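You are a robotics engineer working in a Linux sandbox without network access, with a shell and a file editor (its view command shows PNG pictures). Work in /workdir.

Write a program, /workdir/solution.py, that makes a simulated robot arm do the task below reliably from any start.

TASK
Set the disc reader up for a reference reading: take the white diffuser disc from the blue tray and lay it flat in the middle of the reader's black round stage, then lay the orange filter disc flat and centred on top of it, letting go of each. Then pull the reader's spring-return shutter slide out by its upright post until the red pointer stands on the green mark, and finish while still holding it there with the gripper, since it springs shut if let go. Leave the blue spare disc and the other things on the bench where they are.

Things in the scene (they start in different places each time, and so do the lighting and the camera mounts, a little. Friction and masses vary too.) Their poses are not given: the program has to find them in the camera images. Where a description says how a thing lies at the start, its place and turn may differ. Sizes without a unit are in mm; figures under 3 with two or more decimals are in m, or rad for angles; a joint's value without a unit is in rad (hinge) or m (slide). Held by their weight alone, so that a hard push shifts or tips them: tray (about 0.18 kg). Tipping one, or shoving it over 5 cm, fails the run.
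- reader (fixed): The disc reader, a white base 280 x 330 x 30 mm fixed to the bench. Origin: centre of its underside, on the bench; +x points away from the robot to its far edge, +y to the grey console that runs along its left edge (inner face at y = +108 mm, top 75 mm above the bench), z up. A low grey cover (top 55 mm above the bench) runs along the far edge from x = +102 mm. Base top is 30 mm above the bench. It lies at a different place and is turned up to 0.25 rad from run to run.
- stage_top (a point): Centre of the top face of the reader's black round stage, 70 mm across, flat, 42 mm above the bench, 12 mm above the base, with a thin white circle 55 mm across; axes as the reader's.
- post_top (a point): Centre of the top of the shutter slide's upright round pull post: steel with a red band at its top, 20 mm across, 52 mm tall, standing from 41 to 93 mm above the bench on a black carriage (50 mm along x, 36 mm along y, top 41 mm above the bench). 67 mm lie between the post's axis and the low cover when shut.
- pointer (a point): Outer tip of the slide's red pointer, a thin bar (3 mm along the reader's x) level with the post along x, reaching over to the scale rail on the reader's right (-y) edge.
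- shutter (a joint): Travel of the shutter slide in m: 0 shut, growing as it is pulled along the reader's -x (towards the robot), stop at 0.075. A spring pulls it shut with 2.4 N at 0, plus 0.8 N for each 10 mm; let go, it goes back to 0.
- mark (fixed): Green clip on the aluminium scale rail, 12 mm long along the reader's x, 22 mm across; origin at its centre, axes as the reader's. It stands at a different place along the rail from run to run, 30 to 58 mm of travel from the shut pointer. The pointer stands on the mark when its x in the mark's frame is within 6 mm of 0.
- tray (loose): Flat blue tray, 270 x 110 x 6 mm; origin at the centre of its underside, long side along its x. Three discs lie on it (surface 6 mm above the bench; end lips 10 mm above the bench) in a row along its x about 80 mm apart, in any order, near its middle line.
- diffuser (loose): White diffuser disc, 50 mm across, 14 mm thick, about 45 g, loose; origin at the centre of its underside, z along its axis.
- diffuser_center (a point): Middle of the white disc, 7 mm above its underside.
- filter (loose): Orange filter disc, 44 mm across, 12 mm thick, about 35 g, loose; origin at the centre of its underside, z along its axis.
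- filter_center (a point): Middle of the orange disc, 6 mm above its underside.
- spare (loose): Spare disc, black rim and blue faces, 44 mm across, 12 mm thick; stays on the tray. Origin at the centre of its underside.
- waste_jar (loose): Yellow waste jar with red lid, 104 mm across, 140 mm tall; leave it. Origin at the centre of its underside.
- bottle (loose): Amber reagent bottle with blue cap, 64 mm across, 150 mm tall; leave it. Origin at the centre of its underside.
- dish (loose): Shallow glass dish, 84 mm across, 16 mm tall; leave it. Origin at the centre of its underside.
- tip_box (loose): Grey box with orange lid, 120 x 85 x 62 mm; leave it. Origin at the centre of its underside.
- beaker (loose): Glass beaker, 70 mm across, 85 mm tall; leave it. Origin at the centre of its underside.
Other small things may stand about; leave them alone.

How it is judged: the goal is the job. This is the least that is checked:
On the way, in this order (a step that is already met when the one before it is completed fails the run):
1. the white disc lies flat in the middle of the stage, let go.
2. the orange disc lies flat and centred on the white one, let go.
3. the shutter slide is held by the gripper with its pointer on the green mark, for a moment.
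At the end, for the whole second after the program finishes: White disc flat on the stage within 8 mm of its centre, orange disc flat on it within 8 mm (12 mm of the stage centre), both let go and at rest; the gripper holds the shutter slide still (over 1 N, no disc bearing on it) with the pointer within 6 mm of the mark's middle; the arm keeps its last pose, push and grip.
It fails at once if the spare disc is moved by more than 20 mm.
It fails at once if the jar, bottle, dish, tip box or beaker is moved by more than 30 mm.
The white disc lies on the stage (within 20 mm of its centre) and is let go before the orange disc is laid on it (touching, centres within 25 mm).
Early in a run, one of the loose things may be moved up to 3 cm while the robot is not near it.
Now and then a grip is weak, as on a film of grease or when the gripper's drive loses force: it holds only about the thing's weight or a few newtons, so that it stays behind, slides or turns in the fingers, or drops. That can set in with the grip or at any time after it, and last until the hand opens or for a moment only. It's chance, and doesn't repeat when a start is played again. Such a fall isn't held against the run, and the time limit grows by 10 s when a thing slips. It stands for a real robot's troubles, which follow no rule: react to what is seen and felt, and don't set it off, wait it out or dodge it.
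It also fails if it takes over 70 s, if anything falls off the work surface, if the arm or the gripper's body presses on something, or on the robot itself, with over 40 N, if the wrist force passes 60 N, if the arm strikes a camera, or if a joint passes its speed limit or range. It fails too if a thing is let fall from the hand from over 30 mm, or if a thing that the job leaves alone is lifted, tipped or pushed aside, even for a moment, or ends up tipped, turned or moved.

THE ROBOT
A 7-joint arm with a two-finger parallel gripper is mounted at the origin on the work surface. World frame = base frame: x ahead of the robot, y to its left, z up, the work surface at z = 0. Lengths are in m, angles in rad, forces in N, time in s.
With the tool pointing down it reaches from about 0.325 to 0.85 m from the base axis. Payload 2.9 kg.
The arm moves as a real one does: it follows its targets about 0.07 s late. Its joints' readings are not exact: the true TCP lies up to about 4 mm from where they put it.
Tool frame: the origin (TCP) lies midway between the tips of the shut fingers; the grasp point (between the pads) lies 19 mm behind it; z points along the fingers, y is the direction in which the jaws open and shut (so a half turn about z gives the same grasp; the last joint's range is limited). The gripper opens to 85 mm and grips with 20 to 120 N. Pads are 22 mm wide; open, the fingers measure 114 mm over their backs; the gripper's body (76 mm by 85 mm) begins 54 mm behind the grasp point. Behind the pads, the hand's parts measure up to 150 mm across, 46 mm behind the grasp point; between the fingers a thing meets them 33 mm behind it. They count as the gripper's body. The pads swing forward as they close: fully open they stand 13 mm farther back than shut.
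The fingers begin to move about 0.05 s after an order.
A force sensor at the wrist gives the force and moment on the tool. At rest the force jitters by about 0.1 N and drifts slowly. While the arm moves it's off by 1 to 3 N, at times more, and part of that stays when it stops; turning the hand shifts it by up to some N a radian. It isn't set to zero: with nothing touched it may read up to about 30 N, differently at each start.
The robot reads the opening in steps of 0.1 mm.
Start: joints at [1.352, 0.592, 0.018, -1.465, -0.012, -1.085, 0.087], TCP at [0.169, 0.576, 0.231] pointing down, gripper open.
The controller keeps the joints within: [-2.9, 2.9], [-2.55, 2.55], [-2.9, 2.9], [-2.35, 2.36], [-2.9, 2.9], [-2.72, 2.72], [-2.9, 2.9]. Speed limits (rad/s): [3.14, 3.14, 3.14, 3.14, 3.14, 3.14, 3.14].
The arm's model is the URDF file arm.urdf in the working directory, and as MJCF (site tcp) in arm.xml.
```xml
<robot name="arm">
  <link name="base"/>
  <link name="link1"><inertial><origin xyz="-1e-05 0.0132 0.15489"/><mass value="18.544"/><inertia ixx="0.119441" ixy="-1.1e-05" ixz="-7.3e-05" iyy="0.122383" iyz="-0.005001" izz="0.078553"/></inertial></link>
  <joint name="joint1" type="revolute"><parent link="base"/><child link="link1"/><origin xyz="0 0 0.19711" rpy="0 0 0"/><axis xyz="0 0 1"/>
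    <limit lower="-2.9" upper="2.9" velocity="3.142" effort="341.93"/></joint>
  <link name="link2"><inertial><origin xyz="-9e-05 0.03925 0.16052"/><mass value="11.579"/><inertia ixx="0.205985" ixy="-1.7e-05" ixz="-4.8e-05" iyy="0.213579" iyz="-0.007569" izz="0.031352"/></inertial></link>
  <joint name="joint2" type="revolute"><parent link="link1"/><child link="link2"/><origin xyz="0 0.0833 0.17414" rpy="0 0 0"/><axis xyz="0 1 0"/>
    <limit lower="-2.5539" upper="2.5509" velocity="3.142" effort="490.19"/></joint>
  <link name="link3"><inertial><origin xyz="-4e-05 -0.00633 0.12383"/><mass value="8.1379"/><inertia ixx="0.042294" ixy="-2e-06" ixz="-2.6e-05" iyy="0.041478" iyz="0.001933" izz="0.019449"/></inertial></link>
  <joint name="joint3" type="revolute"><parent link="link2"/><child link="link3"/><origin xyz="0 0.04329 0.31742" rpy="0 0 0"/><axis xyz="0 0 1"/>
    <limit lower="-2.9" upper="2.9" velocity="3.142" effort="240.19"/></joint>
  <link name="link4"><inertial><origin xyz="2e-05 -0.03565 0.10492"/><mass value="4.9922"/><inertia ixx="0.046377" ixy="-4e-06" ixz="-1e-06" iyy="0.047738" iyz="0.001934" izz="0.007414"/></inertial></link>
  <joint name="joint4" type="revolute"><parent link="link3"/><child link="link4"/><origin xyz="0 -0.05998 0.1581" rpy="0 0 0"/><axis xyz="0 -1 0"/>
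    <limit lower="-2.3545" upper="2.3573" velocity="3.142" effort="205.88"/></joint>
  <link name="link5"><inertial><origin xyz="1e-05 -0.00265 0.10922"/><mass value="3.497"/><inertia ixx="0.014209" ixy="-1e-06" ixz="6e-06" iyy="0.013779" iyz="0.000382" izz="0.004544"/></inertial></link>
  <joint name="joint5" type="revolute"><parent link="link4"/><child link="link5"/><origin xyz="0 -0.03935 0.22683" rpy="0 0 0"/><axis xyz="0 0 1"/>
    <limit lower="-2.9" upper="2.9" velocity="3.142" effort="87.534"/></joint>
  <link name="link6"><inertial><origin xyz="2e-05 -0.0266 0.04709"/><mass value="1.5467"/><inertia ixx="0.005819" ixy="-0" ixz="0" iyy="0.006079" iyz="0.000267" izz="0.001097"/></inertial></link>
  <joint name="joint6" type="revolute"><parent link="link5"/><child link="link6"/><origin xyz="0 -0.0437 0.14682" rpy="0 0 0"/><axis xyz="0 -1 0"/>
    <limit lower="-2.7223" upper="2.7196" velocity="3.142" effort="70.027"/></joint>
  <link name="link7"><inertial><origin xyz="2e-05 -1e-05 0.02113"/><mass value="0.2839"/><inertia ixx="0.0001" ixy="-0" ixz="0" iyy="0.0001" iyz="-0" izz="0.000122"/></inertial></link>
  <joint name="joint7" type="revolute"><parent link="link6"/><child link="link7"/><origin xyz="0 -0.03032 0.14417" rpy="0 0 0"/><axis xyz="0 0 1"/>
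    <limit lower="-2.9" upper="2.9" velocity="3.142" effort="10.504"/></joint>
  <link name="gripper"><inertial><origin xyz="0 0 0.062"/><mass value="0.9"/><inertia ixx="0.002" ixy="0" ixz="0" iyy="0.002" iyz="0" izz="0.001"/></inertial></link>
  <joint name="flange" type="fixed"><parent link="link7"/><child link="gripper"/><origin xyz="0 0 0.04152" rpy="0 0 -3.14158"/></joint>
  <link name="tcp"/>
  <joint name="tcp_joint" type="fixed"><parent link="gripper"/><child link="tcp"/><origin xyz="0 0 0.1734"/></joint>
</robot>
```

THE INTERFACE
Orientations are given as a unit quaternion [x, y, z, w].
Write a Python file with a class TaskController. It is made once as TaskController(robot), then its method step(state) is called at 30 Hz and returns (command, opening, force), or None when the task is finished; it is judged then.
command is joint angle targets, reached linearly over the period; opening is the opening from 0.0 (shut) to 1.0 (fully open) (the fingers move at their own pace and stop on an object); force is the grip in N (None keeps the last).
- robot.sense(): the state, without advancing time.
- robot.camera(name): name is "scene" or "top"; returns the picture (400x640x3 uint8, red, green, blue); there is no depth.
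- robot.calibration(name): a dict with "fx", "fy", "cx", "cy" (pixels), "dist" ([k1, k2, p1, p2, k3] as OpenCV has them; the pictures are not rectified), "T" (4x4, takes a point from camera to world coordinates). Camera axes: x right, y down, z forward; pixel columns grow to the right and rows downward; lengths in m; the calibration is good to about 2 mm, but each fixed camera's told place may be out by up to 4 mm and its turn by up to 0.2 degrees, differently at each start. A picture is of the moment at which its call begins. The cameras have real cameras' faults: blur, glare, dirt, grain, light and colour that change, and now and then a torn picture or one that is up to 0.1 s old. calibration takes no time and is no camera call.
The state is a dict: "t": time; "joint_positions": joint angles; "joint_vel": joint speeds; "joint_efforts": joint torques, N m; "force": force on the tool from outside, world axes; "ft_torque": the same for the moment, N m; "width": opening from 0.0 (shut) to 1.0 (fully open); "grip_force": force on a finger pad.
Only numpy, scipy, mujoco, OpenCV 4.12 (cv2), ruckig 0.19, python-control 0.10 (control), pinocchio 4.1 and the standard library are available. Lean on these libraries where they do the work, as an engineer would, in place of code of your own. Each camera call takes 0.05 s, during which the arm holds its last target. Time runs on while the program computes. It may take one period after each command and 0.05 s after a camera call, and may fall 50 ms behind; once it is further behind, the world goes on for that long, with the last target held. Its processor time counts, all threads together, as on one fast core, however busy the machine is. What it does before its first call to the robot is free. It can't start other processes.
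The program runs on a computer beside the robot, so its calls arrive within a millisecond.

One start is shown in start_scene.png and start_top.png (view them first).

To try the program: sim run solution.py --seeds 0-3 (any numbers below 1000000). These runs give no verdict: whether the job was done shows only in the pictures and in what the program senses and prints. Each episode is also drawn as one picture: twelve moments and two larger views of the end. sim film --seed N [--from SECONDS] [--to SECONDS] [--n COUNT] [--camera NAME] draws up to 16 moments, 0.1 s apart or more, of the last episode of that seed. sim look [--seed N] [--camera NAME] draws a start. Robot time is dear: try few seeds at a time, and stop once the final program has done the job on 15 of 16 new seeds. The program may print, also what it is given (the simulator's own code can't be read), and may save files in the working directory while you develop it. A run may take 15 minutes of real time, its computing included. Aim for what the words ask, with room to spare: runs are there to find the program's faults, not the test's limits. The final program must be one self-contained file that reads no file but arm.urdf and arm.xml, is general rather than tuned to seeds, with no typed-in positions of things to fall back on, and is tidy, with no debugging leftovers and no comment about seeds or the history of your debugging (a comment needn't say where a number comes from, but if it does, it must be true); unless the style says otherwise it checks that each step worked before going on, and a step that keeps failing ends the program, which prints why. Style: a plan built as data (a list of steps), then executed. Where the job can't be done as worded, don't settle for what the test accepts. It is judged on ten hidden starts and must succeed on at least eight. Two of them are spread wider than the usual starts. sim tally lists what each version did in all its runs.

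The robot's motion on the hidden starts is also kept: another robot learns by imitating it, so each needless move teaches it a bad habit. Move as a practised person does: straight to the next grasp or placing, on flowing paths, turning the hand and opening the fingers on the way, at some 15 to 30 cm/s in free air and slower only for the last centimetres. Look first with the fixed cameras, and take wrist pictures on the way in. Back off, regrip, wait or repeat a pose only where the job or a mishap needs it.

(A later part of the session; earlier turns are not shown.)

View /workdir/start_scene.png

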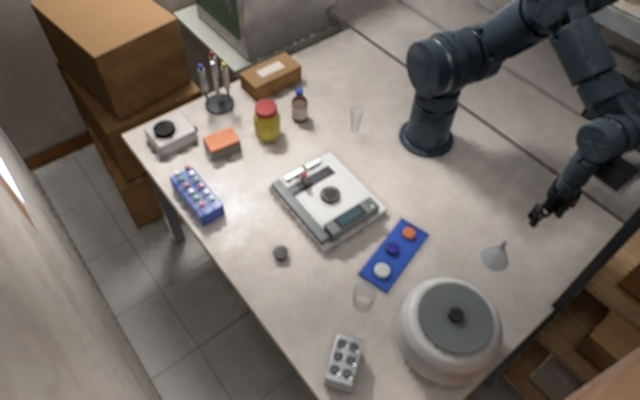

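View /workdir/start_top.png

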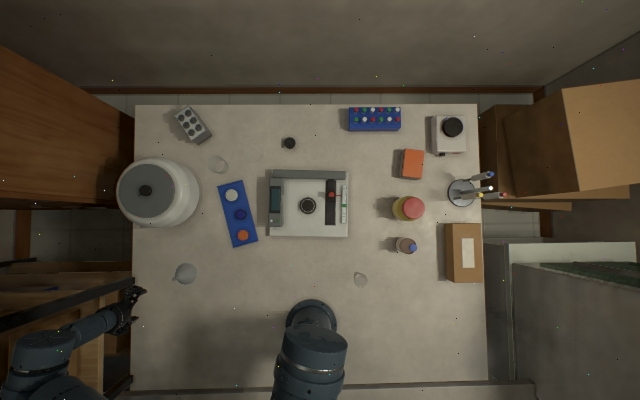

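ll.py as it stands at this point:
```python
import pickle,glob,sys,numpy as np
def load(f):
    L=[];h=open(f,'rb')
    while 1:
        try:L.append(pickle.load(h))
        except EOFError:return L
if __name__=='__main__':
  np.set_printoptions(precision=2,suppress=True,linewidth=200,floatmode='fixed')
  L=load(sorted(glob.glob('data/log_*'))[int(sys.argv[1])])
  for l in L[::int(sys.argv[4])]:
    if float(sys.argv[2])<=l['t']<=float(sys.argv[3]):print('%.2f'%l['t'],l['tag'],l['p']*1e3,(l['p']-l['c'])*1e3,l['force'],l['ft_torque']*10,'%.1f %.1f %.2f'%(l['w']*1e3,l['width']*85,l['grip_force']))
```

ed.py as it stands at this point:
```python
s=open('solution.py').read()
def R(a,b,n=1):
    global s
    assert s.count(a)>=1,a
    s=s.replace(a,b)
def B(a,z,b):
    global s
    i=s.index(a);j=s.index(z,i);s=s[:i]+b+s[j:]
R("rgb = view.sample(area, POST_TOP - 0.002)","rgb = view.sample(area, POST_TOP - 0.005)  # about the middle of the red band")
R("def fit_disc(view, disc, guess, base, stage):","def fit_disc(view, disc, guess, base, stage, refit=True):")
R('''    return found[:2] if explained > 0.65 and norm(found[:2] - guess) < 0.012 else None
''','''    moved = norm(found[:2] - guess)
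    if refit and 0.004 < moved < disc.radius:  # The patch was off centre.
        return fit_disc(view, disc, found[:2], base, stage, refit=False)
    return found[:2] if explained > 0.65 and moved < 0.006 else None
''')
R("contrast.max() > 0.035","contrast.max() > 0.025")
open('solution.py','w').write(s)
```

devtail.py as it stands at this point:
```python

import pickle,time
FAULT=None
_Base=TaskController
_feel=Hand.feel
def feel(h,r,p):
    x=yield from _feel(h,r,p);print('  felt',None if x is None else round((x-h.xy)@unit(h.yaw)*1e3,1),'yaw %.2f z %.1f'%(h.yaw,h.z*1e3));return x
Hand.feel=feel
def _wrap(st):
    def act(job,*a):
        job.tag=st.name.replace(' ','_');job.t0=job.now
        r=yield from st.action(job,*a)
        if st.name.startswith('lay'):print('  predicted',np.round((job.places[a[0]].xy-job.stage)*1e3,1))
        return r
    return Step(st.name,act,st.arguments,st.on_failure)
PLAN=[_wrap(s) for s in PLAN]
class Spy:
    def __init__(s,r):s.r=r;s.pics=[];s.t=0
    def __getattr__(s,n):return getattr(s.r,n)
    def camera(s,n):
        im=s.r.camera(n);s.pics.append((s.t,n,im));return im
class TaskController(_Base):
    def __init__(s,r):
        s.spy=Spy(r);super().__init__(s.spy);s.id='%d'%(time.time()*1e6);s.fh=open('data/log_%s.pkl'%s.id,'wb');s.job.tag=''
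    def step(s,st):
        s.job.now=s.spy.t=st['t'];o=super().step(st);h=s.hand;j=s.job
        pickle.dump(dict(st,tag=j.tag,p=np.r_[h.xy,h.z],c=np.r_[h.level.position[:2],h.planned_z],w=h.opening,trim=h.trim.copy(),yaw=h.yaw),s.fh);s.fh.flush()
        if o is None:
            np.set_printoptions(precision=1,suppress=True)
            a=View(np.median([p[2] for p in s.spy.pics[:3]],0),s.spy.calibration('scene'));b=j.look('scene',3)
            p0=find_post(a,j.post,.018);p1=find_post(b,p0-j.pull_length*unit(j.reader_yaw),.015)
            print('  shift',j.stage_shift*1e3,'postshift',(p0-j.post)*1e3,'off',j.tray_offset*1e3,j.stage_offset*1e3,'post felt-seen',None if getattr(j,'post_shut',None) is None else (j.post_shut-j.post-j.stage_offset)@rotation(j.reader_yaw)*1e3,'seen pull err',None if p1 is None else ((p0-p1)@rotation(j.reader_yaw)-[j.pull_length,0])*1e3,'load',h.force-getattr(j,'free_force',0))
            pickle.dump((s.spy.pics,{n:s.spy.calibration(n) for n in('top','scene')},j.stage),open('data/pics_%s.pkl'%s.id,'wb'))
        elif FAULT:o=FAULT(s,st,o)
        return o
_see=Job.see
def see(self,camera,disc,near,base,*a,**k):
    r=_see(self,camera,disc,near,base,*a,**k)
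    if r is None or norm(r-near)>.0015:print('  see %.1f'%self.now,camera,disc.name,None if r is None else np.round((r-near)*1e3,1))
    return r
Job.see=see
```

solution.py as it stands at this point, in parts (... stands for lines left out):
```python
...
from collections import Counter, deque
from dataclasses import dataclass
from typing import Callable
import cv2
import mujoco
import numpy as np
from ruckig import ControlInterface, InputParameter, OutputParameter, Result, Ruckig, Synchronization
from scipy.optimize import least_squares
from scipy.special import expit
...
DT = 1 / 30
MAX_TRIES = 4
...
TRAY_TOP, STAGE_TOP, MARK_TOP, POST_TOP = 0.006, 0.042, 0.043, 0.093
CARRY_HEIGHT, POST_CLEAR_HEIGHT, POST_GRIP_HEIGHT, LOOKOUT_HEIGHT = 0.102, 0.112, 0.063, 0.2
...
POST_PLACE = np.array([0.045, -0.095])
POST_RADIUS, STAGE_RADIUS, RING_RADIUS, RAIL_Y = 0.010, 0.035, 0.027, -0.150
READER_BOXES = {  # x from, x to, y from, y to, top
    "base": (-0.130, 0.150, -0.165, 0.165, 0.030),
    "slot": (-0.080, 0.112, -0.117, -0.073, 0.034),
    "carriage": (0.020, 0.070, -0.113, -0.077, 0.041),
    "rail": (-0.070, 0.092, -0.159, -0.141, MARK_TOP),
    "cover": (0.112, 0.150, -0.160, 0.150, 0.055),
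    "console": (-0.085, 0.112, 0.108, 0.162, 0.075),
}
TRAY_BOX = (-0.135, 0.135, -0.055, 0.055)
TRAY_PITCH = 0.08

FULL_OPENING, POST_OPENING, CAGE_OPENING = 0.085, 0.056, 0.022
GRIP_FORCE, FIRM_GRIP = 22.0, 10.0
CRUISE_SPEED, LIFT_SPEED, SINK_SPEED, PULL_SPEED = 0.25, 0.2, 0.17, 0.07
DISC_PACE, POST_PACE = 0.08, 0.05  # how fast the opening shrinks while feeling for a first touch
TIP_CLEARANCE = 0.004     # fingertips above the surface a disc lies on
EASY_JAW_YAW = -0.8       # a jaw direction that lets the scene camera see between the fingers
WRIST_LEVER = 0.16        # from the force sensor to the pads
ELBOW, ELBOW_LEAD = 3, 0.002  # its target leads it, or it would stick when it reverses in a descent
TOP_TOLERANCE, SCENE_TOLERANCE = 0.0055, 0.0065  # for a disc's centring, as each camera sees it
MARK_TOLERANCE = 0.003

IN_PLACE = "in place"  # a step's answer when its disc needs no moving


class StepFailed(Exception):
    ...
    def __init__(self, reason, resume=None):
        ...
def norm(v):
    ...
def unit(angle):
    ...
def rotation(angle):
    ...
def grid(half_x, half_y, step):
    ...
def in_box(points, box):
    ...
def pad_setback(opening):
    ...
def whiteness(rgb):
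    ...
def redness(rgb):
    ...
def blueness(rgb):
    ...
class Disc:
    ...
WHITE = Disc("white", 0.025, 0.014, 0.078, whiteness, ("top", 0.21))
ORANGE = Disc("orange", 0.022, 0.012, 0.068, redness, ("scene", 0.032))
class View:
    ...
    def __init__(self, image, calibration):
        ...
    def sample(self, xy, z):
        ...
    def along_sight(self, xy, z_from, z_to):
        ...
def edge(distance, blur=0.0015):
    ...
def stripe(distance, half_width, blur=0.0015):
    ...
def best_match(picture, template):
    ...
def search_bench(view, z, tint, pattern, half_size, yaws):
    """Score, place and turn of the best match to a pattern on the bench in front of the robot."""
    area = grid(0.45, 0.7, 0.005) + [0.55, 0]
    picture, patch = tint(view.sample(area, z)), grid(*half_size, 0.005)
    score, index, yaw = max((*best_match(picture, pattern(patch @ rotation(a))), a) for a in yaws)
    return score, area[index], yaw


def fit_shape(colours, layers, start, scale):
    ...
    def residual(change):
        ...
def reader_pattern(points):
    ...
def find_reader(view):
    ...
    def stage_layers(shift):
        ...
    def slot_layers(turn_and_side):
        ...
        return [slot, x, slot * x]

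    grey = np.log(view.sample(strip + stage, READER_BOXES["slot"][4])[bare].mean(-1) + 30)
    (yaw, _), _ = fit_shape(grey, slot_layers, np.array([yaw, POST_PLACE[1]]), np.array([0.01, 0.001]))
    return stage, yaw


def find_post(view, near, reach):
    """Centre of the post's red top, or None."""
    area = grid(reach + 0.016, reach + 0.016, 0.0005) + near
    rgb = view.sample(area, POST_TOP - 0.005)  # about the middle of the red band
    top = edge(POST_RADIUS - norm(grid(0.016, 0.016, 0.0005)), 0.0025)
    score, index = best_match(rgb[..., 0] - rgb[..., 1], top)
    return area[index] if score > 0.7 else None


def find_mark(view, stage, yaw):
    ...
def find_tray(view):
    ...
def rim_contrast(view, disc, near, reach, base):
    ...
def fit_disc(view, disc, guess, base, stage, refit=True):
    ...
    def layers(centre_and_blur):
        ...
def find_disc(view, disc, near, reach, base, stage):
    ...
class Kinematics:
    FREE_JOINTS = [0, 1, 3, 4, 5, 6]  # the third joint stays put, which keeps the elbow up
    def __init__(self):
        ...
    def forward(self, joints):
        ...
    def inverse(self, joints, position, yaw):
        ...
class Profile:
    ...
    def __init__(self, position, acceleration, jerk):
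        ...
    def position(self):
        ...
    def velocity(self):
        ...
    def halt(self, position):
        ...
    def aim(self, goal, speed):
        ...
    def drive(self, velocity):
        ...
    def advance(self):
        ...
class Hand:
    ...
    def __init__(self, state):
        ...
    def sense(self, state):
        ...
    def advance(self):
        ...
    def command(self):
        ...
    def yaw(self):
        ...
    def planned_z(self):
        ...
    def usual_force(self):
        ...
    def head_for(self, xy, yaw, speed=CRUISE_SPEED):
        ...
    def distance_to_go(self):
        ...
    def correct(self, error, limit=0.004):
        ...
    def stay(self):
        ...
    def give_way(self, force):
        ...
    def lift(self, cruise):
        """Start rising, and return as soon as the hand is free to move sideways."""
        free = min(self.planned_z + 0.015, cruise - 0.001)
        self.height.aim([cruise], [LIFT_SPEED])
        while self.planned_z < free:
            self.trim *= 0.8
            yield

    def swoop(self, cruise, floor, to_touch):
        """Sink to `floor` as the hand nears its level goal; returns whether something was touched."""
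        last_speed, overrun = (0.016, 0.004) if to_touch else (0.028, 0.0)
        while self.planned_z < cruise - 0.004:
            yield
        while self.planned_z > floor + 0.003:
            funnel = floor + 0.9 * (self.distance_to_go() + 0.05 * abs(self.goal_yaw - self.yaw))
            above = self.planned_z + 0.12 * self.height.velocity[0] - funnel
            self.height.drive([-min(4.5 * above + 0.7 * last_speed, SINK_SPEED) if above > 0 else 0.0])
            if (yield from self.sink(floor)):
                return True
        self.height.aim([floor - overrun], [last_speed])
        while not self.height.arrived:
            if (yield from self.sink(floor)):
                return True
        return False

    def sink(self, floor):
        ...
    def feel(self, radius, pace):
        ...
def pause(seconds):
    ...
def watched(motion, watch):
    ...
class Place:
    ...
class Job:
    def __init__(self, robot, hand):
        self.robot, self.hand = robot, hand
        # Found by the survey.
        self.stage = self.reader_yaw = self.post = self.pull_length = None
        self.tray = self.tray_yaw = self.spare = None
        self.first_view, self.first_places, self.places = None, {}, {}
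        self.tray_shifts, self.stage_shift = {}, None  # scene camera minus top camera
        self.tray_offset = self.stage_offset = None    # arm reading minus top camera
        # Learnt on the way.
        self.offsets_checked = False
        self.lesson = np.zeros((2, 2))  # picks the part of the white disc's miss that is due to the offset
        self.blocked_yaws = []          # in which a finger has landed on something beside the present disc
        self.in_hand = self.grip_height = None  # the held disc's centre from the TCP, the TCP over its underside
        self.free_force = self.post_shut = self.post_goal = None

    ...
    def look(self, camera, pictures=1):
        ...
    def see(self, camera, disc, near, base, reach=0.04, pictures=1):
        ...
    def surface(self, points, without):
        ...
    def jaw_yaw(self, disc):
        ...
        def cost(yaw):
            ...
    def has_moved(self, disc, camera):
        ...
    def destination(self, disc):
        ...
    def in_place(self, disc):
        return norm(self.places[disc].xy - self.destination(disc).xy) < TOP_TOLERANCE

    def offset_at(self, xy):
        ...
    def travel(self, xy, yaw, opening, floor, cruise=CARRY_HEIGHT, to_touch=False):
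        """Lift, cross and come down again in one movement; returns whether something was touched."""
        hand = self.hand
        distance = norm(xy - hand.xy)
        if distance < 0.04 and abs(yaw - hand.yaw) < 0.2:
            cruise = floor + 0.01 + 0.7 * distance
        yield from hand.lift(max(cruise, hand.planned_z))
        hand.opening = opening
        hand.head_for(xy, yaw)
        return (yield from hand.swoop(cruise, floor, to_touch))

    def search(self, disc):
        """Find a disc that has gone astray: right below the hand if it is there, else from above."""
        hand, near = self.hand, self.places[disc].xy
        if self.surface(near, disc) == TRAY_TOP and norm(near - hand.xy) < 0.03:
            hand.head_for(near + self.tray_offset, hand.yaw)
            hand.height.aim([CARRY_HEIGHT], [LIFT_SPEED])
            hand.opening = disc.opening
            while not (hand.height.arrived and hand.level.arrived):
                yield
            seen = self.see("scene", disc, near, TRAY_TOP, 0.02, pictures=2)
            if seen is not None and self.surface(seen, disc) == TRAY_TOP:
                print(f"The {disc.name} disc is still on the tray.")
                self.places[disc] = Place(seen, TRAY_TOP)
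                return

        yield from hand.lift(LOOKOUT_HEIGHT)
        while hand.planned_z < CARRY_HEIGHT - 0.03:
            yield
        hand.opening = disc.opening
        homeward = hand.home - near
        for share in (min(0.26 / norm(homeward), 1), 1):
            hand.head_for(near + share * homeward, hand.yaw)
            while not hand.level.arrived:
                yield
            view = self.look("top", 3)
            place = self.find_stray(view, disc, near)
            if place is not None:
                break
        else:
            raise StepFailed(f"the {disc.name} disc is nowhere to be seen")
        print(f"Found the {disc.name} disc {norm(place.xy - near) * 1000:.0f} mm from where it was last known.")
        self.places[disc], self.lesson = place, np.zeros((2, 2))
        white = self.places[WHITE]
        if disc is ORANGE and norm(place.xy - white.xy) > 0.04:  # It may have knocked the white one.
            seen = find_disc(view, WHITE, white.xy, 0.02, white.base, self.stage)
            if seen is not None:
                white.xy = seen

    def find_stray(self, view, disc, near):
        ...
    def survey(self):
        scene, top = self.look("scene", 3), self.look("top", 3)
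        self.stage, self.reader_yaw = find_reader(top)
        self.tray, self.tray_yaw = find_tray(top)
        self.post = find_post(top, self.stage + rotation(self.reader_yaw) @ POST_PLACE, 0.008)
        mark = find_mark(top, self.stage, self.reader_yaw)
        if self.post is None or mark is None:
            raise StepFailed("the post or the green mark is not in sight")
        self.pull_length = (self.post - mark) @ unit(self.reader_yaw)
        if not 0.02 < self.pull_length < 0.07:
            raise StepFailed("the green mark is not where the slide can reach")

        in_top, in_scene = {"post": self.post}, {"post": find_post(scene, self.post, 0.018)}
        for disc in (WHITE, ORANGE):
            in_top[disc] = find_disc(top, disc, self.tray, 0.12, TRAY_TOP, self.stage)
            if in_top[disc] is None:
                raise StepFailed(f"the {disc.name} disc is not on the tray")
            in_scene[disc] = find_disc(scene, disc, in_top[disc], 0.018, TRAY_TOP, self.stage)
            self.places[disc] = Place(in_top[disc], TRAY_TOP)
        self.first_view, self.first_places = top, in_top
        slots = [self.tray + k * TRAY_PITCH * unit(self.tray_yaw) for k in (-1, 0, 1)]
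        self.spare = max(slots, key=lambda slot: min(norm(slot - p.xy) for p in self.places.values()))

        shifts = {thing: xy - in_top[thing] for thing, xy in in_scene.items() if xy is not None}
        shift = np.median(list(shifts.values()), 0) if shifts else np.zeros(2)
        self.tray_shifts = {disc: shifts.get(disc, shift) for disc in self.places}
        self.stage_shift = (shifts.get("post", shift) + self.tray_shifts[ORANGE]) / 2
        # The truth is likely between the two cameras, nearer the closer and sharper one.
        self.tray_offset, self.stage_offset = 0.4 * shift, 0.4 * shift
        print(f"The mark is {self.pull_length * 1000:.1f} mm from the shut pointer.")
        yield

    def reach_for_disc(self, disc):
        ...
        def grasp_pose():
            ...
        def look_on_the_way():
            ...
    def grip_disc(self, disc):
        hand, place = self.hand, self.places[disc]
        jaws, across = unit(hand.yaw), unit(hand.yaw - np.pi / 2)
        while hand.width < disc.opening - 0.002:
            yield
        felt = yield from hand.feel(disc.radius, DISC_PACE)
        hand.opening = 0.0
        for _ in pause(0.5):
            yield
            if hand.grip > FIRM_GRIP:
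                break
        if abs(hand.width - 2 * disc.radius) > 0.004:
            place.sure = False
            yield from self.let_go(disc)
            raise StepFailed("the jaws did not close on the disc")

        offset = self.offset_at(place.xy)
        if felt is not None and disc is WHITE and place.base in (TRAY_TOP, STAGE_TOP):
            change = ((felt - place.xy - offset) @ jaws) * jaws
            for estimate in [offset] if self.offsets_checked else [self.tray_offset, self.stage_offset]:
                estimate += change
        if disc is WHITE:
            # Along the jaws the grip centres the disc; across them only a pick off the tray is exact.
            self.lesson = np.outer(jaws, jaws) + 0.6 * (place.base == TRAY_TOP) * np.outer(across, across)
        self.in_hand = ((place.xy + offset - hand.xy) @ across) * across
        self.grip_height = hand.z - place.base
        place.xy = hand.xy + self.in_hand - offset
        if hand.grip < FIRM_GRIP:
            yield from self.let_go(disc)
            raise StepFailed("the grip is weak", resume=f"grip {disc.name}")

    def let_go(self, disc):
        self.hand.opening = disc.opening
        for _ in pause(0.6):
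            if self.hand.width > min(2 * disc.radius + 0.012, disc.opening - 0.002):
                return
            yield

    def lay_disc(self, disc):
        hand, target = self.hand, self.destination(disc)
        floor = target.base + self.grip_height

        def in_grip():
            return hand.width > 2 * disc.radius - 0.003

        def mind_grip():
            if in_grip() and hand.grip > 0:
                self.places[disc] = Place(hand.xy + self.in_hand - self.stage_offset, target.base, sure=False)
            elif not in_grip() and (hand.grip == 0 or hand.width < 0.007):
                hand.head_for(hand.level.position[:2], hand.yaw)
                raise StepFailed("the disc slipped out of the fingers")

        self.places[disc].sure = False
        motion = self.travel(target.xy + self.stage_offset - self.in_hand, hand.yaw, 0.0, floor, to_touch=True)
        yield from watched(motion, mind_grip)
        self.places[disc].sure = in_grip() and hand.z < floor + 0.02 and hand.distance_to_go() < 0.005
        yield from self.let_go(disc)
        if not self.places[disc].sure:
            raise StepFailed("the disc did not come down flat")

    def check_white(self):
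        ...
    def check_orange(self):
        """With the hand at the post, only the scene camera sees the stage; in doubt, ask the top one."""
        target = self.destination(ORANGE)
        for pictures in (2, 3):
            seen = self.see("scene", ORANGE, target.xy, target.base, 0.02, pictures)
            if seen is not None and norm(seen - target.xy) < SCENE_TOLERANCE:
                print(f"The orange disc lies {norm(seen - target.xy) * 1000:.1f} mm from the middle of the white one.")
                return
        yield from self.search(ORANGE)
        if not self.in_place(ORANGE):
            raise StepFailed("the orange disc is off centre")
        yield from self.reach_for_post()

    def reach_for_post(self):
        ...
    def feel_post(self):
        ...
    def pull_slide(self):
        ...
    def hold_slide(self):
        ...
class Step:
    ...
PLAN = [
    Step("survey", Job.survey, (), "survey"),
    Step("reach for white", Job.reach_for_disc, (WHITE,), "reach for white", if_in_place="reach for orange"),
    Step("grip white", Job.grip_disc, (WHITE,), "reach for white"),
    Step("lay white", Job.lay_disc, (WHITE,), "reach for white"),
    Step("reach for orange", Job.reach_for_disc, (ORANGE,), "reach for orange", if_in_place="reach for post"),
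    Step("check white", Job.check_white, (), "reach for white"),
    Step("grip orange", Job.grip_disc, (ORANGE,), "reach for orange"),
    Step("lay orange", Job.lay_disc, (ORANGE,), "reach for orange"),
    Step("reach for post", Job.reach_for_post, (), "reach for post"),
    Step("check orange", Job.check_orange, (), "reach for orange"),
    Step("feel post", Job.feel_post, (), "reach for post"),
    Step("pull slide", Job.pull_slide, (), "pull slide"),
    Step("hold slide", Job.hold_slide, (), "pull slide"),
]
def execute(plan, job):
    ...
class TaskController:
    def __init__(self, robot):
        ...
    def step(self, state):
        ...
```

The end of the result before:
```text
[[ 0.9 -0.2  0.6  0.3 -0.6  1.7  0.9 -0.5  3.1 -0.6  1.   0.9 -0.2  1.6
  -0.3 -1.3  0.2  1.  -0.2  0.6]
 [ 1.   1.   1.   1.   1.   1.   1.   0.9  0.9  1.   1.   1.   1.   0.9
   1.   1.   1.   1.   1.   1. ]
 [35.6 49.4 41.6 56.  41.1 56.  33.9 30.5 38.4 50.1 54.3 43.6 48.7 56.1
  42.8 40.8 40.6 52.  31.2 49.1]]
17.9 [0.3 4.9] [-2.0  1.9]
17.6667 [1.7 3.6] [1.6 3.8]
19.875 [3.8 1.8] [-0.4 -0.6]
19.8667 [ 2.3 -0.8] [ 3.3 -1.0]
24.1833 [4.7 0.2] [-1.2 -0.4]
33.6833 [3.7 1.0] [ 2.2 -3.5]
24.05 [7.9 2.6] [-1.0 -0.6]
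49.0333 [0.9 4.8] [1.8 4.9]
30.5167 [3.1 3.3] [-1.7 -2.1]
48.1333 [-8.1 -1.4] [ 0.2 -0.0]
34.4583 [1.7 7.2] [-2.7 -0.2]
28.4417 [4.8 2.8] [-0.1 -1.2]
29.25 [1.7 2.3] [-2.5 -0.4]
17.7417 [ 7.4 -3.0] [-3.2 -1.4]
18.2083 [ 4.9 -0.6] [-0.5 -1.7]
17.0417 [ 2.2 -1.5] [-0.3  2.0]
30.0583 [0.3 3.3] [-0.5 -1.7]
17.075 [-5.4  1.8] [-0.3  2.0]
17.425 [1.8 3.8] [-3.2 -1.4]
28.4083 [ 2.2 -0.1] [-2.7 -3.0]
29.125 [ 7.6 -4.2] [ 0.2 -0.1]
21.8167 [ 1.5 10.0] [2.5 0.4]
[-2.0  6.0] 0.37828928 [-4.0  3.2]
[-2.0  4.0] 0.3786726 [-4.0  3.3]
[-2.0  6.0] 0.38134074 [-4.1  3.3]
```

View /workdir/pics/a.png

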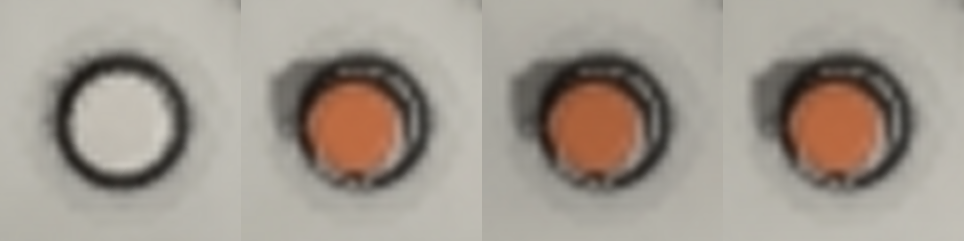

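```bash
cd /workdir; python ll.py -1 9.3 10.2 1 | cut -c1-150; python ll.py -1 12.0 13.3 1| cut -c1-150
```

```text
9.32 grip_orange [349.05 265.84   7.67] [-0.42  0.23 -0.34] [  8.79 -11.22  -2.84] [ 1.44  2.80 -6.35] 57.3 64.1 0.00
9.35 grip_orange [348.98 265.72   7.61] [-0.49  0.11 -0.41] [  8.51 -11.62  -3.10] [ 1.37  3.04 -6.36] 54.7 61.5 0.00
9.38 grip_orange [349.03 265.72   7.63] [-0.44  0.11 -0.38] [  8.78 -11.44  -3.09] [ 1.36  2.81 -6.55] 52.0 58.7 0.00
9.42 grip_orange [349.10 265.81   7.69] [-0.37  0.20 -0.33] [  8.73 -11.44  -2.55] [ 1.53  2.77 -6.38] 49.3 56.1 0.00
9.45 grip_orange [349.07 265.84   7.69] [-0.40  0.23 -0.33] [  8.57 -11.30  -2.79] [ 1.49  2.99 -6.42] 46.7 53.5 0.00
9.48 grip_orange [349.02 265.80   7.65] [-0.46  0.19 -0.37] [  8.49 -11.56  -2.91] [ 1.33  3.02 -6.28] 44.0 50.7 0.00
9.52 grip_orange [349.03 265.74   7.64] [-0.44  0.14 -0.37] [  8.18 -11.38  -2.95] [ 1.51  2.84 -6.43] 41.3 48.1 0.00
9.55 grip_orange [349.07 265.76   7.66] [-0.40  0.15 -0.35] [  8.78 -11.46  -2.92] [ 1.47  2.84 -6.57] 38.7 45.5 0.00
9.58 grip_orange [349.08 265.77   7.70] [-0.39  0.16 -0.32] [  7.10 -10.55  14.77] [ 3.04  5.25 -6.38] 0.0 42.9 16.94
9.62 lay_orange [349.24 265.91   7.91] [-0.23  0.30 -0.18] [  8.91 -10.97  -1.75] [ 1.76  2.59 -6.58] 0.0 42.6 22.26
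9.65 lay_orange [349.23 265.90   7.84] [-0.24  0.30 -0.76] [  7.88 -11.60   6.39] [ 1.29  4.45 -6.39] 0.0 42.6 22.83
9.68 lay_orange [349.24 265.89   7.84] [-0.23  0.28 -2.10] [  7.35 -10.61   5.71] [ 3.03  5.77 -6.43] 0.0 42.6 22.80
9.72 lay_orange [349.23 265.91   7.87] [-0.24  0.30 -4.29] [  8.47 -11.23   3.22] [ 1.66  3.66 -6.62] 0.0 42.6 22.61
9.75 lay_orange [349.23 265.90   7.85] [-0.24  0.29 -7.42] [  8.16 -11.53   5.36] [ 1.36  4.05 -6.62] 0.0 42.6 22.75
9.78 lay_orange [349.10 265.83   7.72] [ -0.37   0.22 -11.55] [  8.75 -12.05  -2.55] [ 1.42  2.86 -6.43] 0.0 42.6 22.86
9.82 lay_orange [348.97 265.82   7.93] [ -0.50   0.21 -16.23] [  8.41 -11.56  -3.84] [ 1.53  3.09 -6.48] 0.0 42.6 22.87
9.85 lay_orange [348.93 265.69   9.58] [ -0.55   0.11 -20.35] [  8.02 -11.40  -3.88] [ 1.95  2.78 -6.49] 0.0 42.7 21.19
9.88 lay_orange [348.49 264.93  13.06] [ -1.08  -0.48 -23.30] [  8.70 -10.91  -3.84] [ 1.90  2.69 -6.55] 0.0 43.0 13.51
9.92 lay_orange [347.69 263.74  17.98] [ -2.12  -1.20 -25.04] [  8.96 -12.00  -2.33] [ 1.38  3.05 -6.59] 0.0 43.0 12.25
9.95 lay_orange [347.28 262.94  23.93] [ -3.00  -1.09 -25.75] [  9.15 -12.33  -3.81] [ 0.99  3.13 -6.56] 0.0 43.0 12.10
9.98 lay_orange [347.30 262.72  30.69] [ -3.76   0.20 -25.65] [  9.89 -11.01  -3.89] [ 1.59  2.89 -6.58] 0.0 43.2 11.88
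10.02 lay_orange [347.23 262.56  37.96] [ -4.98   2.29 -25.05] [  8.88 -11.62  -3.31] [ 1.55  2.47 -6.44] 0.0 43.2 11.85
10.05 lay_orange [346.89 262.22  45.33] [ -6.93   5.06 -24.35] [  7.40 -11.30  -2.60] [ 1.60  3.18 -6.52] 0.0 43.2 11.83
10.08 lay_orange [346.97 261.77  52.62] [ -8.91   8.61 -23.67] [  7.31 -11.20  -2.59] [ 2.09  4.13 -6.52] 0.0 43.2 11.83
10.12 lay_orange [348.25 260.55  59.89] [-10.14  12.27 -22.61] [  7.57 -10.22  -3.50] [ 2.83  3.66 -6.49] 0.0 43.2 11.83
10.15 lay_orange [350.26 257.91  67.04] [-11.04  15.30 -20.88] [ 8.48 -9.88 -2.93] [ 2.52  3.13 -6.39] 0.0 43.2 11.83
10.18 lay_orange [352.57 254.14  73.93] [-11.99  17.85 -18.53] [  8.15 -12.29  -2.90] [ 1.84  3.27 -6.56] 0.0 43.2 11.83
12.02 lay_orange [487.23  -0.60  60.65] [ 0.96 -0.41  1.51] [  8.42 -11.30  -2.88] [ 1.68  2.68 -6.48] 0.0 43.2 11.83
12.05 lay_orange [487.45  -0.54  60.20] [ 1.19 -0.35  1.59] [  8.67 -11.43  -2.41] [ 1.35  3.03 -6.40] 0.0 43.2 11.83
12.08 lay_orange [487.69  -0.49  59.78] [ 1.43 -0.31  1.71] [  8.33 -11.42  -2.71] [ 1.57  2.86 -6.41] 0.0 43.2 11.83
12.12 lay_orange [487.95  -0.46  59.37] [ 1.69 -0.27  1.83] [  8.31 -11.43  -2.62] [ 1.50  3.04 -6.48] 0.0 43.2 11.83
12.15 lay_orange [488.22  -0.43  58.96] [ 1.96 -0.24  1.95] [  8.59 -11.63  -2.53] [ 1.62  2.92 -6.56] 0.0 43.2 11.83
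12.18 lay_orange [488.51  -0.38  58.54] [ 2.25 -0.19  2.06] [  8.62 -11.95  -2.93] [ 1.48  2.86 -6.42] 0.0 43.2 11.83
12.22 lay_orange [488.83  -0.33  58.13] [ 2.56 -0.14  2.18] [  8.65 -11.29  -2.92] [ 1.63  2.97 -6.22] 0.0 43.2 11.83
12.25 lay_orange [489.16  -0.27  57.72] [ 2.89 -0.08  2.31] [  8.76 -11.88  -2.67] [ 1.68  3.15 -6.55] 0.0 43.2 11.85
12.28 lay_orange [489.42  -0.24  57.32] [ 3.16 -0.05  2.44] [  9.28 -11.45  -1.43] [ 1.68  3.39 -6.46] 0.0 43.2 12.08
12.32 lay_orange [489.29  -0.26  56.82] [ 3.03 -0.07  2.48] [ 10.14 -11.59  -1.30] [ 1.52  1.64 -6.36] 0.0 43.2 11.94
12.35 lay_orange [488.58  -0.31  56.16] [ 2.32 -0.12  2.20] [ 10.46 -11.47   1.04] [ 2.09  2.05 -6.56] 0.0 43.2 13.20
12.38 lay_orange [488.36  -0.38  56.07] [ 2.09 -0.20 -0.50] [ 6.82 -9.52 15.16] [ 7.57 10.96 -6.27] 68.0 42.9 25.77
12.42 lay_orange [488.28  -0.38  56.01] [ 2.02 -0.19 -0.56] [ 9.78 -8.44 24.95] [10.62  3.40 -6.51] 68.0 42.9 29.63
12.45 lay_orange [488.35  -0.39  55.89] [ 2.09 -0.20 -0.69] [ 11.82 -12.86   7.21] [-0.83 -0.37 -6.48] 68.0 44.3 4.47
12.48 lay_orange [487.36  -0.59  55.17] [ 1.10 -0.40 -1.41] [  9.65 -12.16   3.07] [ 1.17  1.66 -6.52] 68.0 48.7 2.75
12.52 lay_orange [486.42  -0.71  54.59] [ 0.15 -0.52 -1.99] [  8.37 -12.19  -3.34] [ 1.09  3.66 -6.51] 68.0 53.6 0.00
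12.55 reach_for_post [486.33  -0.50  54.61] [ 0.07 -0.31 -2.04] [  8.04 -11.25  -3.53] [ 1.32  3.72 -6.42] 68.0 58.4 0.00
12.58 reach_for_post [487.11  -0.21  55.04] [ 0.85 -0.02 -2.13] [  9.28 -11.42  -2.17] [ 1.80  2.47 -6.26] 68.0 63.2 0.00
12.62 reach_for_post [487.37  -0.22  55.21] [ 1.10 -0.03 -3.29] [  9.45 -11.56  -2.03] [ 1.55  2.19 -6.60] 68.0 67.3 0.00
12.65 reach_for_post [486.82  -0.46  54.94] [ 0.55 -0.27 -5.78] [  8.32 -11.25  -2.34] [ 1.30  3.00 -6.43] 68.0 67.9 0.00
12.68 reach_for_post [486.51  -0.60  54.71] [ 0.25 -0.41 -9.13] [  8.09 -11.95  -2.87] [ 1.29  3.19 -6.50] 68.0 68.0 0.00
12.72 reach_for_post [486.66  -0.48  54.85] [  0.39  -0.29 -12.98] [  9.37 -11.39  -3.12] [ 1.46  2.02 -6.52] 68.0 68.0 0.00
12.75 reach_for_post [485.69  -0.37  55.65] [ -0.57  -0.18 -17.07] [  9.99 -10.52  -3.55] [ 1.78  1.82 -6.52] 68.0 68.0 0.00
12.78 reach_for_post [483.36  -0.67  57.58] [ -2.92  -0.46 -20.84] [  9.17 -10.87  -4.37] [ 1.59  2.72 -6.57] 56.0 68.0 0.00
12.82 reach_for_post [481.04  -1.23  61.04] [ -5.42  -0.85 -23.50] [  8.02 -10.95  -5.05] [ 1.33  3.50 -6.42] 56.0 68.0 0.00
12.85 reach_for_post [479.62  -1.58  65.96] [ -7.31  -0.73 -24.68] [  8.51 -11.51  -3.64] [ 1.05  3.30 -6.56] 56.0 66.6 0.00
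12.88 reach_for_post [479.11  -1.51  71.95] [ -8.73   0.26 -24.33] [  7.25 -11.72  -3.65] [ 1.18  3.69 -6.48] 56.0 62.2 0.00
12.92 reach_for_post [479.79  -1.23  78.69] [ -9.47   2.04 -22.41] [  8.19 -12.57  -4.42] [ 1.64  3.52 -6.65] 56.0 57.5 0.00
12.95 reach_for_post [481.28  -1.11  85.81] [ -9.76   4.41 -19.21] [  8.18 -11.29  -3.20] [ 1.60  3.24 -6.50] 56.0 56.1 0.00
12.98 reach_for_post [483.25  -1.52  92.80] [ -9.81   7.09 -15.27] [  7.81 -10.64  -2.34] [ 2.15  3.37 -6.60] 56.0 55.9 0.00
13.02 reach_for_post [485.71  -2.69  99.09] [ -9.43   9.75 -11.12] [  9.17 -10.19  -1.16] [ 2.19  3.48 -6.48] 56.0 55.9 0.00
13.05 reach_for_post [488.45  -4.66 104.25] [-8.79 12.20 -7.23] [  8.21 -10.01  -0.50] [ 2.22  2.82 -6.36] 56.0 55.9 0.00
13.08 reach_for_post [491.17  -7.47 108.09] [-8.17 14.27 -3.85] [  7.40 -11.17  -1.61] [ 2.09  2.94 -6.49] 56.0 55.9 0.00
13.12 reach_for_post [493.76 -11.15 110.66] [-7.67 15.76 -1.34] [  7.37 -10.92  -2.14] [ 2.04  2.73 -6.46] 56.0 55.9 0.00
13.15 reach_for_post [496.14 -15.58 112.06] [-7.39 16.65  0.06] [  7.68 -11.80  -1.86] [ 1.59  2.61 -6.58] 56.0 55.9 0.00
13.18 reach_for_post [498.28 -20.55 112.97] [-7.35 17.03  0.97] [  9.17 -10.89  -3.27] [ 1.74  2.99 -6.42] 56.0 55.9 0.00
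13.22 reach_for_post [500.66 -26.04 114.23] [-7.06 16.88  2.23] [  7.66 -11.88  -1.84] [ 1.28  2.98 -6.53] 56.0 55.9 0.00
13.25 reach_for_post [503.44 -31.67 115.45] [-6.38 16.60  3.45] [  7.62 -11.62  -1.22] [ 1.01  2.47 -6.45] 56.0 55.9 0.00
13.28 reach_for_post [505.88 -37.11 115.87] [-6.03 16.51  3.87] [  6.85 -11.75  -1.69] [ 1.03  2.43 -6.25] 56.0 55.9 0.00
```

```bash
cd /workdir; cat edh.py > ed.py; cat >> ed.py <<'E'
R("TIP_CLEARANCE = 0.004 ","TIP_CLEARANCE = 0.005 ")
R('''def find_post(view, near, reach):
    """Centre of the post's red top, or None."""''','''def find_post(view, near, reach, z):
    """Centre of the post's red top, taken to lie at height `z`, or None."""''')
R("view.sample(area, POST_TOP - 0.005)  # about the middle of the red band","view.sample(area, z)")
R("@ POST_PLACE, 0.008)","@ POST_PLACE, 0.008, POST_TOP - 0.005)")
R("find_post(scene, self.post, 0.018)","find_post(scene, self.post, 0.018, POST_TOP)")
R('''        hand.opening = opening
        hand.head_for(xy, yaw)
        return (yield from hand.swoop(cruise, floor, to_touch))''','''        hand.head_for(xy, yaw)
        while hand.planned_z < cruise - 0.004:
            yield
        hand.opening = opening
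        return (yield from hand.swoop(floor, to_touch))''')
R("def swoop(self, cruise, floor","def swoop(self, floor")
R('''        while self.planned_z < cruise - 0.004:
            yield
''','')
B("    def let_go","    def lay_disc",'''    def let_go(self, disc):
        """Start opening. The fingers are off the disc before the slower arm begins to rise."""
        self.hand.opening = disc.opening
        yield from pause(0.07)

''')
B("TOP_TOLERANCE, SCENE","MARK_TOL",'''CENTRE_TOLERANCE = 0.0055
GROSS_TOLERANCE = 0.011   # for the scene camera, which glare can mislead, when nothing was felt amiss
''')
R("TOP_TOLERANCE","CENTRE_TOLERANCE")
R("        target = self.destination(ORANGE)\n","        target = self.destination(ORANGE)\n        tolerance = CENTRE_TOLERANCE if self.orange_in_doubt else GROSS_TOLERANCE\n")
R("SCENE_TOLERANCE","tolerance")
R("        self.offsets_checked = False\n","        self.offsets_checked = self.orange_in_doubt = False\n")
R('''        yield from self.let_go(disc)
        if not self.places[disc].sure:''','''        if disc is ORANGE and (abs(hand.z - floor) > 0.0015 or min(grips) < 0.7 * GRIP_FORCE):
            self.orange_in_doubt = True
        yield from self.let_go(disc)
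        if not self.places[disc].sure:''')
R("        floor = target.base + self.grip_height\n","        floor, grips = target.base + self.grip_height, []\n")
R("        def mind_grip():\n","        def mind_grip():\n            grips.append(hand.grip)\n")
R("min(grips) <","min(grips[3:], default=0) <")
R('''        hand, near = self.hand, self.places[disc].xy
''','''        hand, near = self.hand, self.places[disc].xy
        self.orange_in_doubt |= disc is ORANGE
''')
open('solution.py','w').write(s)
E
python ed.py; sed -i 's/find_post(a,j.post,.018)/find_post(a,j.post,.018,POST_TOP)/; s/j.reader_yaw),.015)/j.reader_yaw),.015,POST_TOP)/' devtail.py; sed -i "s/print('  predicted',/print('  doubt',job.orange_in_doubt,'predicted',/" devtail.py; cat solution.py devtail.py > dev.py; sim run dev.py --seeds 101-103 | grep -v drawn; python ll.py -1 0 30 1 | grep -B8 -A14 -m1 reach_for_post | cut -c1-150; python ll.py -1 0 30 1 | grep -B6 -A14 -m1 reach_for_orange | cut -c1-150
```

```text
seed 101: ran (18.07 s, 0.25 s of it while the program computed)
  peaks (forces smoothed over 0.04 s; joint_speed as a share of its limit): {'wrist_N': 19.28, 'joint_speed': 0.64}
  printed:
    The mark is 50.5 mm from the shut pointer.
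      felt -0.7 yaw -0.80 z 7.5
      doubt False predicted [-1.7 -0.5]
    The white disc lies 1.1 mm from the middle of the stage.
      felt -0.1 yaw -0.80 z 8.7
      doubt False predicted [ 1.9 -0.2]
      see 14.1 scene orange [8.  6.2]
    The orange disc lies 10.1 mm from the middle of the white one.
      felt 1.3 yaw 0.05 z 62.5
    Holding the slide, 0.8 mm from the mark by the arm's readings.
    Done.
      shift [4.  2.8] postshift [6.5 4.5] off [-0.3  1.4] [-0.7  1.2] post felt-seen [-0.7 -1.4] seen pull err [3.6 1.8] load [ 6.5  2.7 -4. ]
seed 102: ran (17.94 s, 0.16 s of it while the program computed)
  peaks (forces smoothed over 0.04 s; joint_speed as a share of its limit): {'wrist_N': 17.82, 'joint_speed': 0.6}
  printed:
    The mark is 39.1 mm from the shut pointer.
      felt -2.0 yaw -0.80 z 7.7
      doubt False predicted [ 0.4 -0.2]
      see 9.4 top white [-1.1  1.6]
    The white disc lies 2.0 mm from the middle of the stage.
      felt 4.0 yaw -0.80 z 9.0
      doubt False predicted [-1.1  1.2]
    The orange disc lies 1.0 mm from the middle of the white one.
      felt 2.9 yaw -0.10 z 62.5
    Holding the slide, 0.4 mm from the mark by the arm's readings.
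    Done.
      shift [-3.2 -0.2] postshift [-2.   1.5] off [-4.   1.6] [-2.5 -0.2] post felt-seen [-1.8  3.2] seen pull err [ 5.8 -2.4] load [ 5.5 -0.4 -3.8]
seed 103: ran (17.79 s, 0.17 s of it while the program computed)
  peaks (forces smoothed over 0.04 s; joint_speed as a share of its limit): {'wrist_N': 15.51, 'joint_speed': 0.61}
  printed:
    The mark is 34.0 mm from the shut pointer.
      felt -0.7 yaw -0.80 z 7.8
      doubt False predicted [-1.1 -0.6]
      see 9.5 top white [-2.   0.6]
    The white disc lies 2.0 mm from the middle of the stage.
      felt -1.4 yaw -0.80 z 8.1
      doubt False predicted [-2.4  0.7]
    The orange disc lies 1.2 mm from the middle of the white one.
      felt 2.9 yaw 0.17 z 62.1
    Holding the slide, 0.6 mm from the mark by the arm's readings.
    Done.
      shift [  1.2 -10.4] postshift [ 1.5 -9.5] off [ 0.  -4.2] [ 0.9 -5.2] post felt-seen [-2.5 -0.6] seen pull err [ 2.6 -5.5] load [5.1 2.5 2.9]
3 run
12.05 lay_orange [487.51  -0.53  61.18] [ 1.39 -0.35  1.69] [  8.66 -11.44  -2.46] [ 1.65  2.71 -6.32] 0.0 42.6 22.42
12.08 lay_orange [487.78  -0.49  60.77] [ 1.66 -0.30  1.82] [  8.33 -11.41  -2.71] [ 1.39  2.88 -6.64] 0.0 42.6 22.42
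12.12 lay_orange [488.06  -0.45  60.38] [ 1.95 -0.26  1.95] [  8.31 -11.43  -2.66] [ 1.48  2.95 -6.33] 0.0 42.6 22.42
12.15 lay_orange [488.36  -0.41  59.97] [ 2.24 -0.22  2.08] [  8.58 -11.63  -2.52] [ 1.53  2.88 -6.45] 0.0 42.6 22.42
12.18 lay_orange [488.67  -0.37  59.56] [ 2.55 -0.18  2.21] [  8.61 -11.95  -2.93] [ 1.49  3.06 -6.39] 0.0 42.6 22.42
12.22 lay_orange [489.01  -0.31  59.16] [ 2.89 -0.12  2.34] [  8.69 -11.21  -2.46] [ 1.56  3.16 -6.50] 0.0 42.6 22.46
12.25 lay_orange [489.08  -0.32  58.93] [ 2.97 -0.13 -0.50] [ 6.23 -9.96 12.83] [ 6.62 10.03 -6.48] 68.0 42.6 23.69
12.28 lay_orange [489.07  -0.32  58.89] [ 2.95 -0.14 -0.54] [ 7.79 -9.00 16.21] [ 8.39  7.02 -6.64] 68.0 42.6 23.95
12.32 reach_for_post [489.01  -0.28  58.76] [ 2.89 -0.09 -0.75] [ 10.54 -11.64  -1.47] [ 1.68  1.68 -6.46] 68.0 43.9 0.11
12.35 reach_for_post [487.88  -0.29  58.00] [ 1.77 -0.11 -2.03] [  9.40 -11.43  -2.64] [ 1.69  3.33 -6.51] 68.0 48.4 0.00
12.38 reach_for_post [487.24  -0.46  57.52] [ 1.13 -0.27 -3.83] [  7.93 -11.54  -3.67] [ 1.56  3.62 -6.46] 68.0 53.2 0.00
12.42 reach_for_post [487.79  -0.53  57.89] [ 1.68 -0.35 -5.70] [  8.71 -11.35  -3.06] [ 1.50  3.04 -6.44] 68.0 58.1 0.00
12.45 reach_for_post [488.47  -0.41  58.40] [ 2.35 -0.22 -8.29] [  9.53 -11.49  -2.22] [ 1.37  2.26 -6.49] 68.0 62.9 0.00
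12.48 reach_for_post [488.34  -0.20  58.41] [  2.23  -0.01 -12.28] [  8.94 -11.45  -2.48] [ 1.58  2.67 -6.44] 68.0 67.1 0.00
12.52 reach_for_post [487.34  -0.23  58.66] [  1.23  -0.04 -16.91] [  9.66 -11.34  -4.65] [ 1.88  2.63 -6.41] 68.0 67.9 0.00
12.55 reach_for_post [485.48  -0.62  60.47] [ -0.66  -0.41 -20.74] [  9.49 -11.24  -5.32] [ 1.34  2.68 -6.42] 68.0 68.0 0.00
12.58 reach_for_post [483.27  -0.93  64.06] [ -3.04  -0.54 -23.12] [  8.91 -12.34  -3.82] [ 1.17  3.11 -6.58] 68.0 68.0 0.00
12.62 reach_for_post [481.42  -0.93  68.93] [ -5.36  -0.08 -24.12] [  9.21 -11.93  -3.68] [ 1.32  3.09 -6.67] 68.0 68.0 0.00
12.65 reach_for_post [480.32  -0.87  74.68] [ -7.38   0.89 -23.68] [  7.38 -10.65  -3.56] [ 1.57  3.61 -6.36] 68.0 68.0 0.00
12.68 reach_for_post [480.55  -0.93  81.21] [ -8.56   2.34 -21.60] [  8.01 -11.96  -3.20] [ 1.69  3.74 -6.45] 68.0 68.0 0.00
12.72 reach_for_post [481.99  -1.07  88.20] [ -8.92   4.45 -18.18] [  7.52 -10.89  -2.26] [ 1.51  3.43 -6.39] 68.0 68.0 0.00
12.75 reach_for_post [484.11  -1.47  94.97] [ -8.85   7.14 -14.08] [ 7.98 -9.88 -1.52] [ 1.97  3.18 -6.43] 68.0 68.0 0.00
12.78 reach_for_post [486.64  -2.55 100.91] [-8.44  9.89 -9.93] [  8.67 -10.07  -1.63] [ 2.20  3.01 -6.55] 56.0 68.0 0.00
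6.33 lay_white [487.30   0.73  45.60] [-1.42 -0.45  1.35] [  9.01 -11.45  -2.98] [ 1.44  2.85 -6.57] 0.0 48.7 22.93
6.37 lay_white [487.23   0.75  45.01] [-1.49 -0.43  1.29] [  8.88 -11.30  -2.87] [ 1.73  2.82 -6.55] 0.0 48.7 22.93
6.40 lay_white [487.16   0.76  44.41] [-1.57 -0.42  1.23] [  9.00 -11.82  -3.00] [ 1.50  2.87 -6.44] 0.0 48.7 22.93
6.43 lay_white [487.07   0.75  43.80] [-1.66 -0.43  1.15] [  9.02 -12.14  -3.12] [ 1.52  2.83 -6.50] 0.0 48.7 22.93
6.47 lay_white [487.04   0.71  43.39] [-1.68 -0.46 -0.50] [ 6.53 -8.99 17.96] [ 7.30  8.93 -6.57] 78.0 48.7 24.69
6.50 lay_white [487.03   0.71  43.36] [-1.69 -0.46 -0.52] [ 6.20 -8.33 20.18] [ 8.62  8.92 -6.59] 78.0 48.7 24.81
6.53 reach_for_orange [487.21   0.79  43.18] [-1.51 -0.38 -0.78] [  9.07 -11.80  -0.89] [ 1.32  2.64 -6.29] 78.0 50.1 0.01
6.62 reach_for_orange [485.83   0.55  42.06] [-2.89 -0.63 -2.42] [  7.77 -11.76  -3.41] [ 1.27  3.81 -6.47] 78.0 61.8 0.00
6.65 reach_for_orange [486.70   0.58  42.68] [-2.02 -0.60 -3.13] [  9.03 -12.10  -1.62] [ 1.06  2.58 -6.37] 78.0 66.4 0.00
6.68 reach_for_orange [487.22   0.83  42.92] [-1.50 -0.34 -5.11] [  9.73 -11.40  -1.65] [ 1.76  1.83 -6.45] 78.0 71.1 0.00
6.72 reach_for_orange [486.64   0.93  42.55] [-2.09 -0.25 -8.59] [  8.84 -11.04  -2.22] [ 1.83  2.75 -6.32] 78.0 75.6 0.00
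6.75 reach_for_orange [486.08   0.75  42.23] [ -2.64  -0.43 -12.92] [  8.19 -11.26  -2.97] [ 1.27  3.41 -6.43] 78.0 77.7 0.00
6.78 reach_for_orange [486.34   0.61  42.60] [ -2.38  -0.57 -17.43] [  9.77 -11.49  -4.17] [ 1.24  2.25 -6.58] 78.0 78.0 0.00
6.82 reach_for_orange [485.98   0.57  44.28] [ -2.73  -0.63 -21.49] [  9.54 -11.51  -4.15] [ 1.36  2.46 -6.44] 78.0 78.0 0.00
6.85 reach_for_orange [484.90   0.50  47.64] [ -3.72  -0.87 -24.37] [  7.79 -11.43  -3.38] [ 1.66  3.33 -6.45] 78.0 78.0 0.00
6.88 reach_for_orange [484.47   0.32  52.73] [ -3.90  -1.52 -25.59] [  7.44 -11.19  -3.67] [ 1.94  3.25 -6.52] 78.0 78.0 0.00
6.92 reach_for_orange [484.98   0.03  59.12] [ -2.91  -2.73 -25.12] [  8.63 -11.89  -2.34] [ 1.34  3.12 -6.64] 78.0 78.0 0.00
6.95 reach_for_orange [485.85  -0.01  66.18] [ -1.25  -4.27 -23.22] [  9.07 -12.39  -2.71] [ 1.42  2.78 -6.68] 78.0 78.0 0.00
6.98 reach_for_orange [486.70   0.19  73.42] [  0.78  -6.33 -20.23] [  9.01 -10.59  -3.33] [ 1.33  2.84 -6.39] 78.0 78.0 0.00
7.02 reach_for_orange [487.33   0.37  80.47] [  3.05  -9.26 -16.56] [  9.58 -10.44  -2.44] [ 1.96  2.66 -6.36] 78.0 78.0 0.00
7.05 reach_for_orange [487.40   0.50  86.85] [  5.23 -13.13 -12.66] [ 10.39 -12.24  -1.60] [ 0.89  2.22 -6.39] 78.0 78.0 0.00
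Traceback (most recent call last):
  File "/workdir/ll.py", line 11, in <module>
    if float(sys.argv[2])<=l['t']<=float(sys.argv[3]):print('%.2f'%l['t'],l['tag'],l['p']*1e3,(l['p']-l['c'])*1e3,l['force'],l['ft_torque']*10,'%.1f %.1f %.2f'%(l['w']*1e3,l['width']*85,l['grip_force']))
                                                      ~~~~~^^^^^^^^^^^^^^^^^^^^^^^^^^^^^^^^^^^^^^^^^^^^^^^^^^^^^^^^^^^^^^^^^^^^^^^^^^^^^^^^^^^^^^^^^^^^^^^^^^^^^^^^^^^^^^^^^^^^^^^^^^^^^^^^^^^^^^^^^^^^^^^^
BrokenPipeError: [Errno 32] Broken pipe
```

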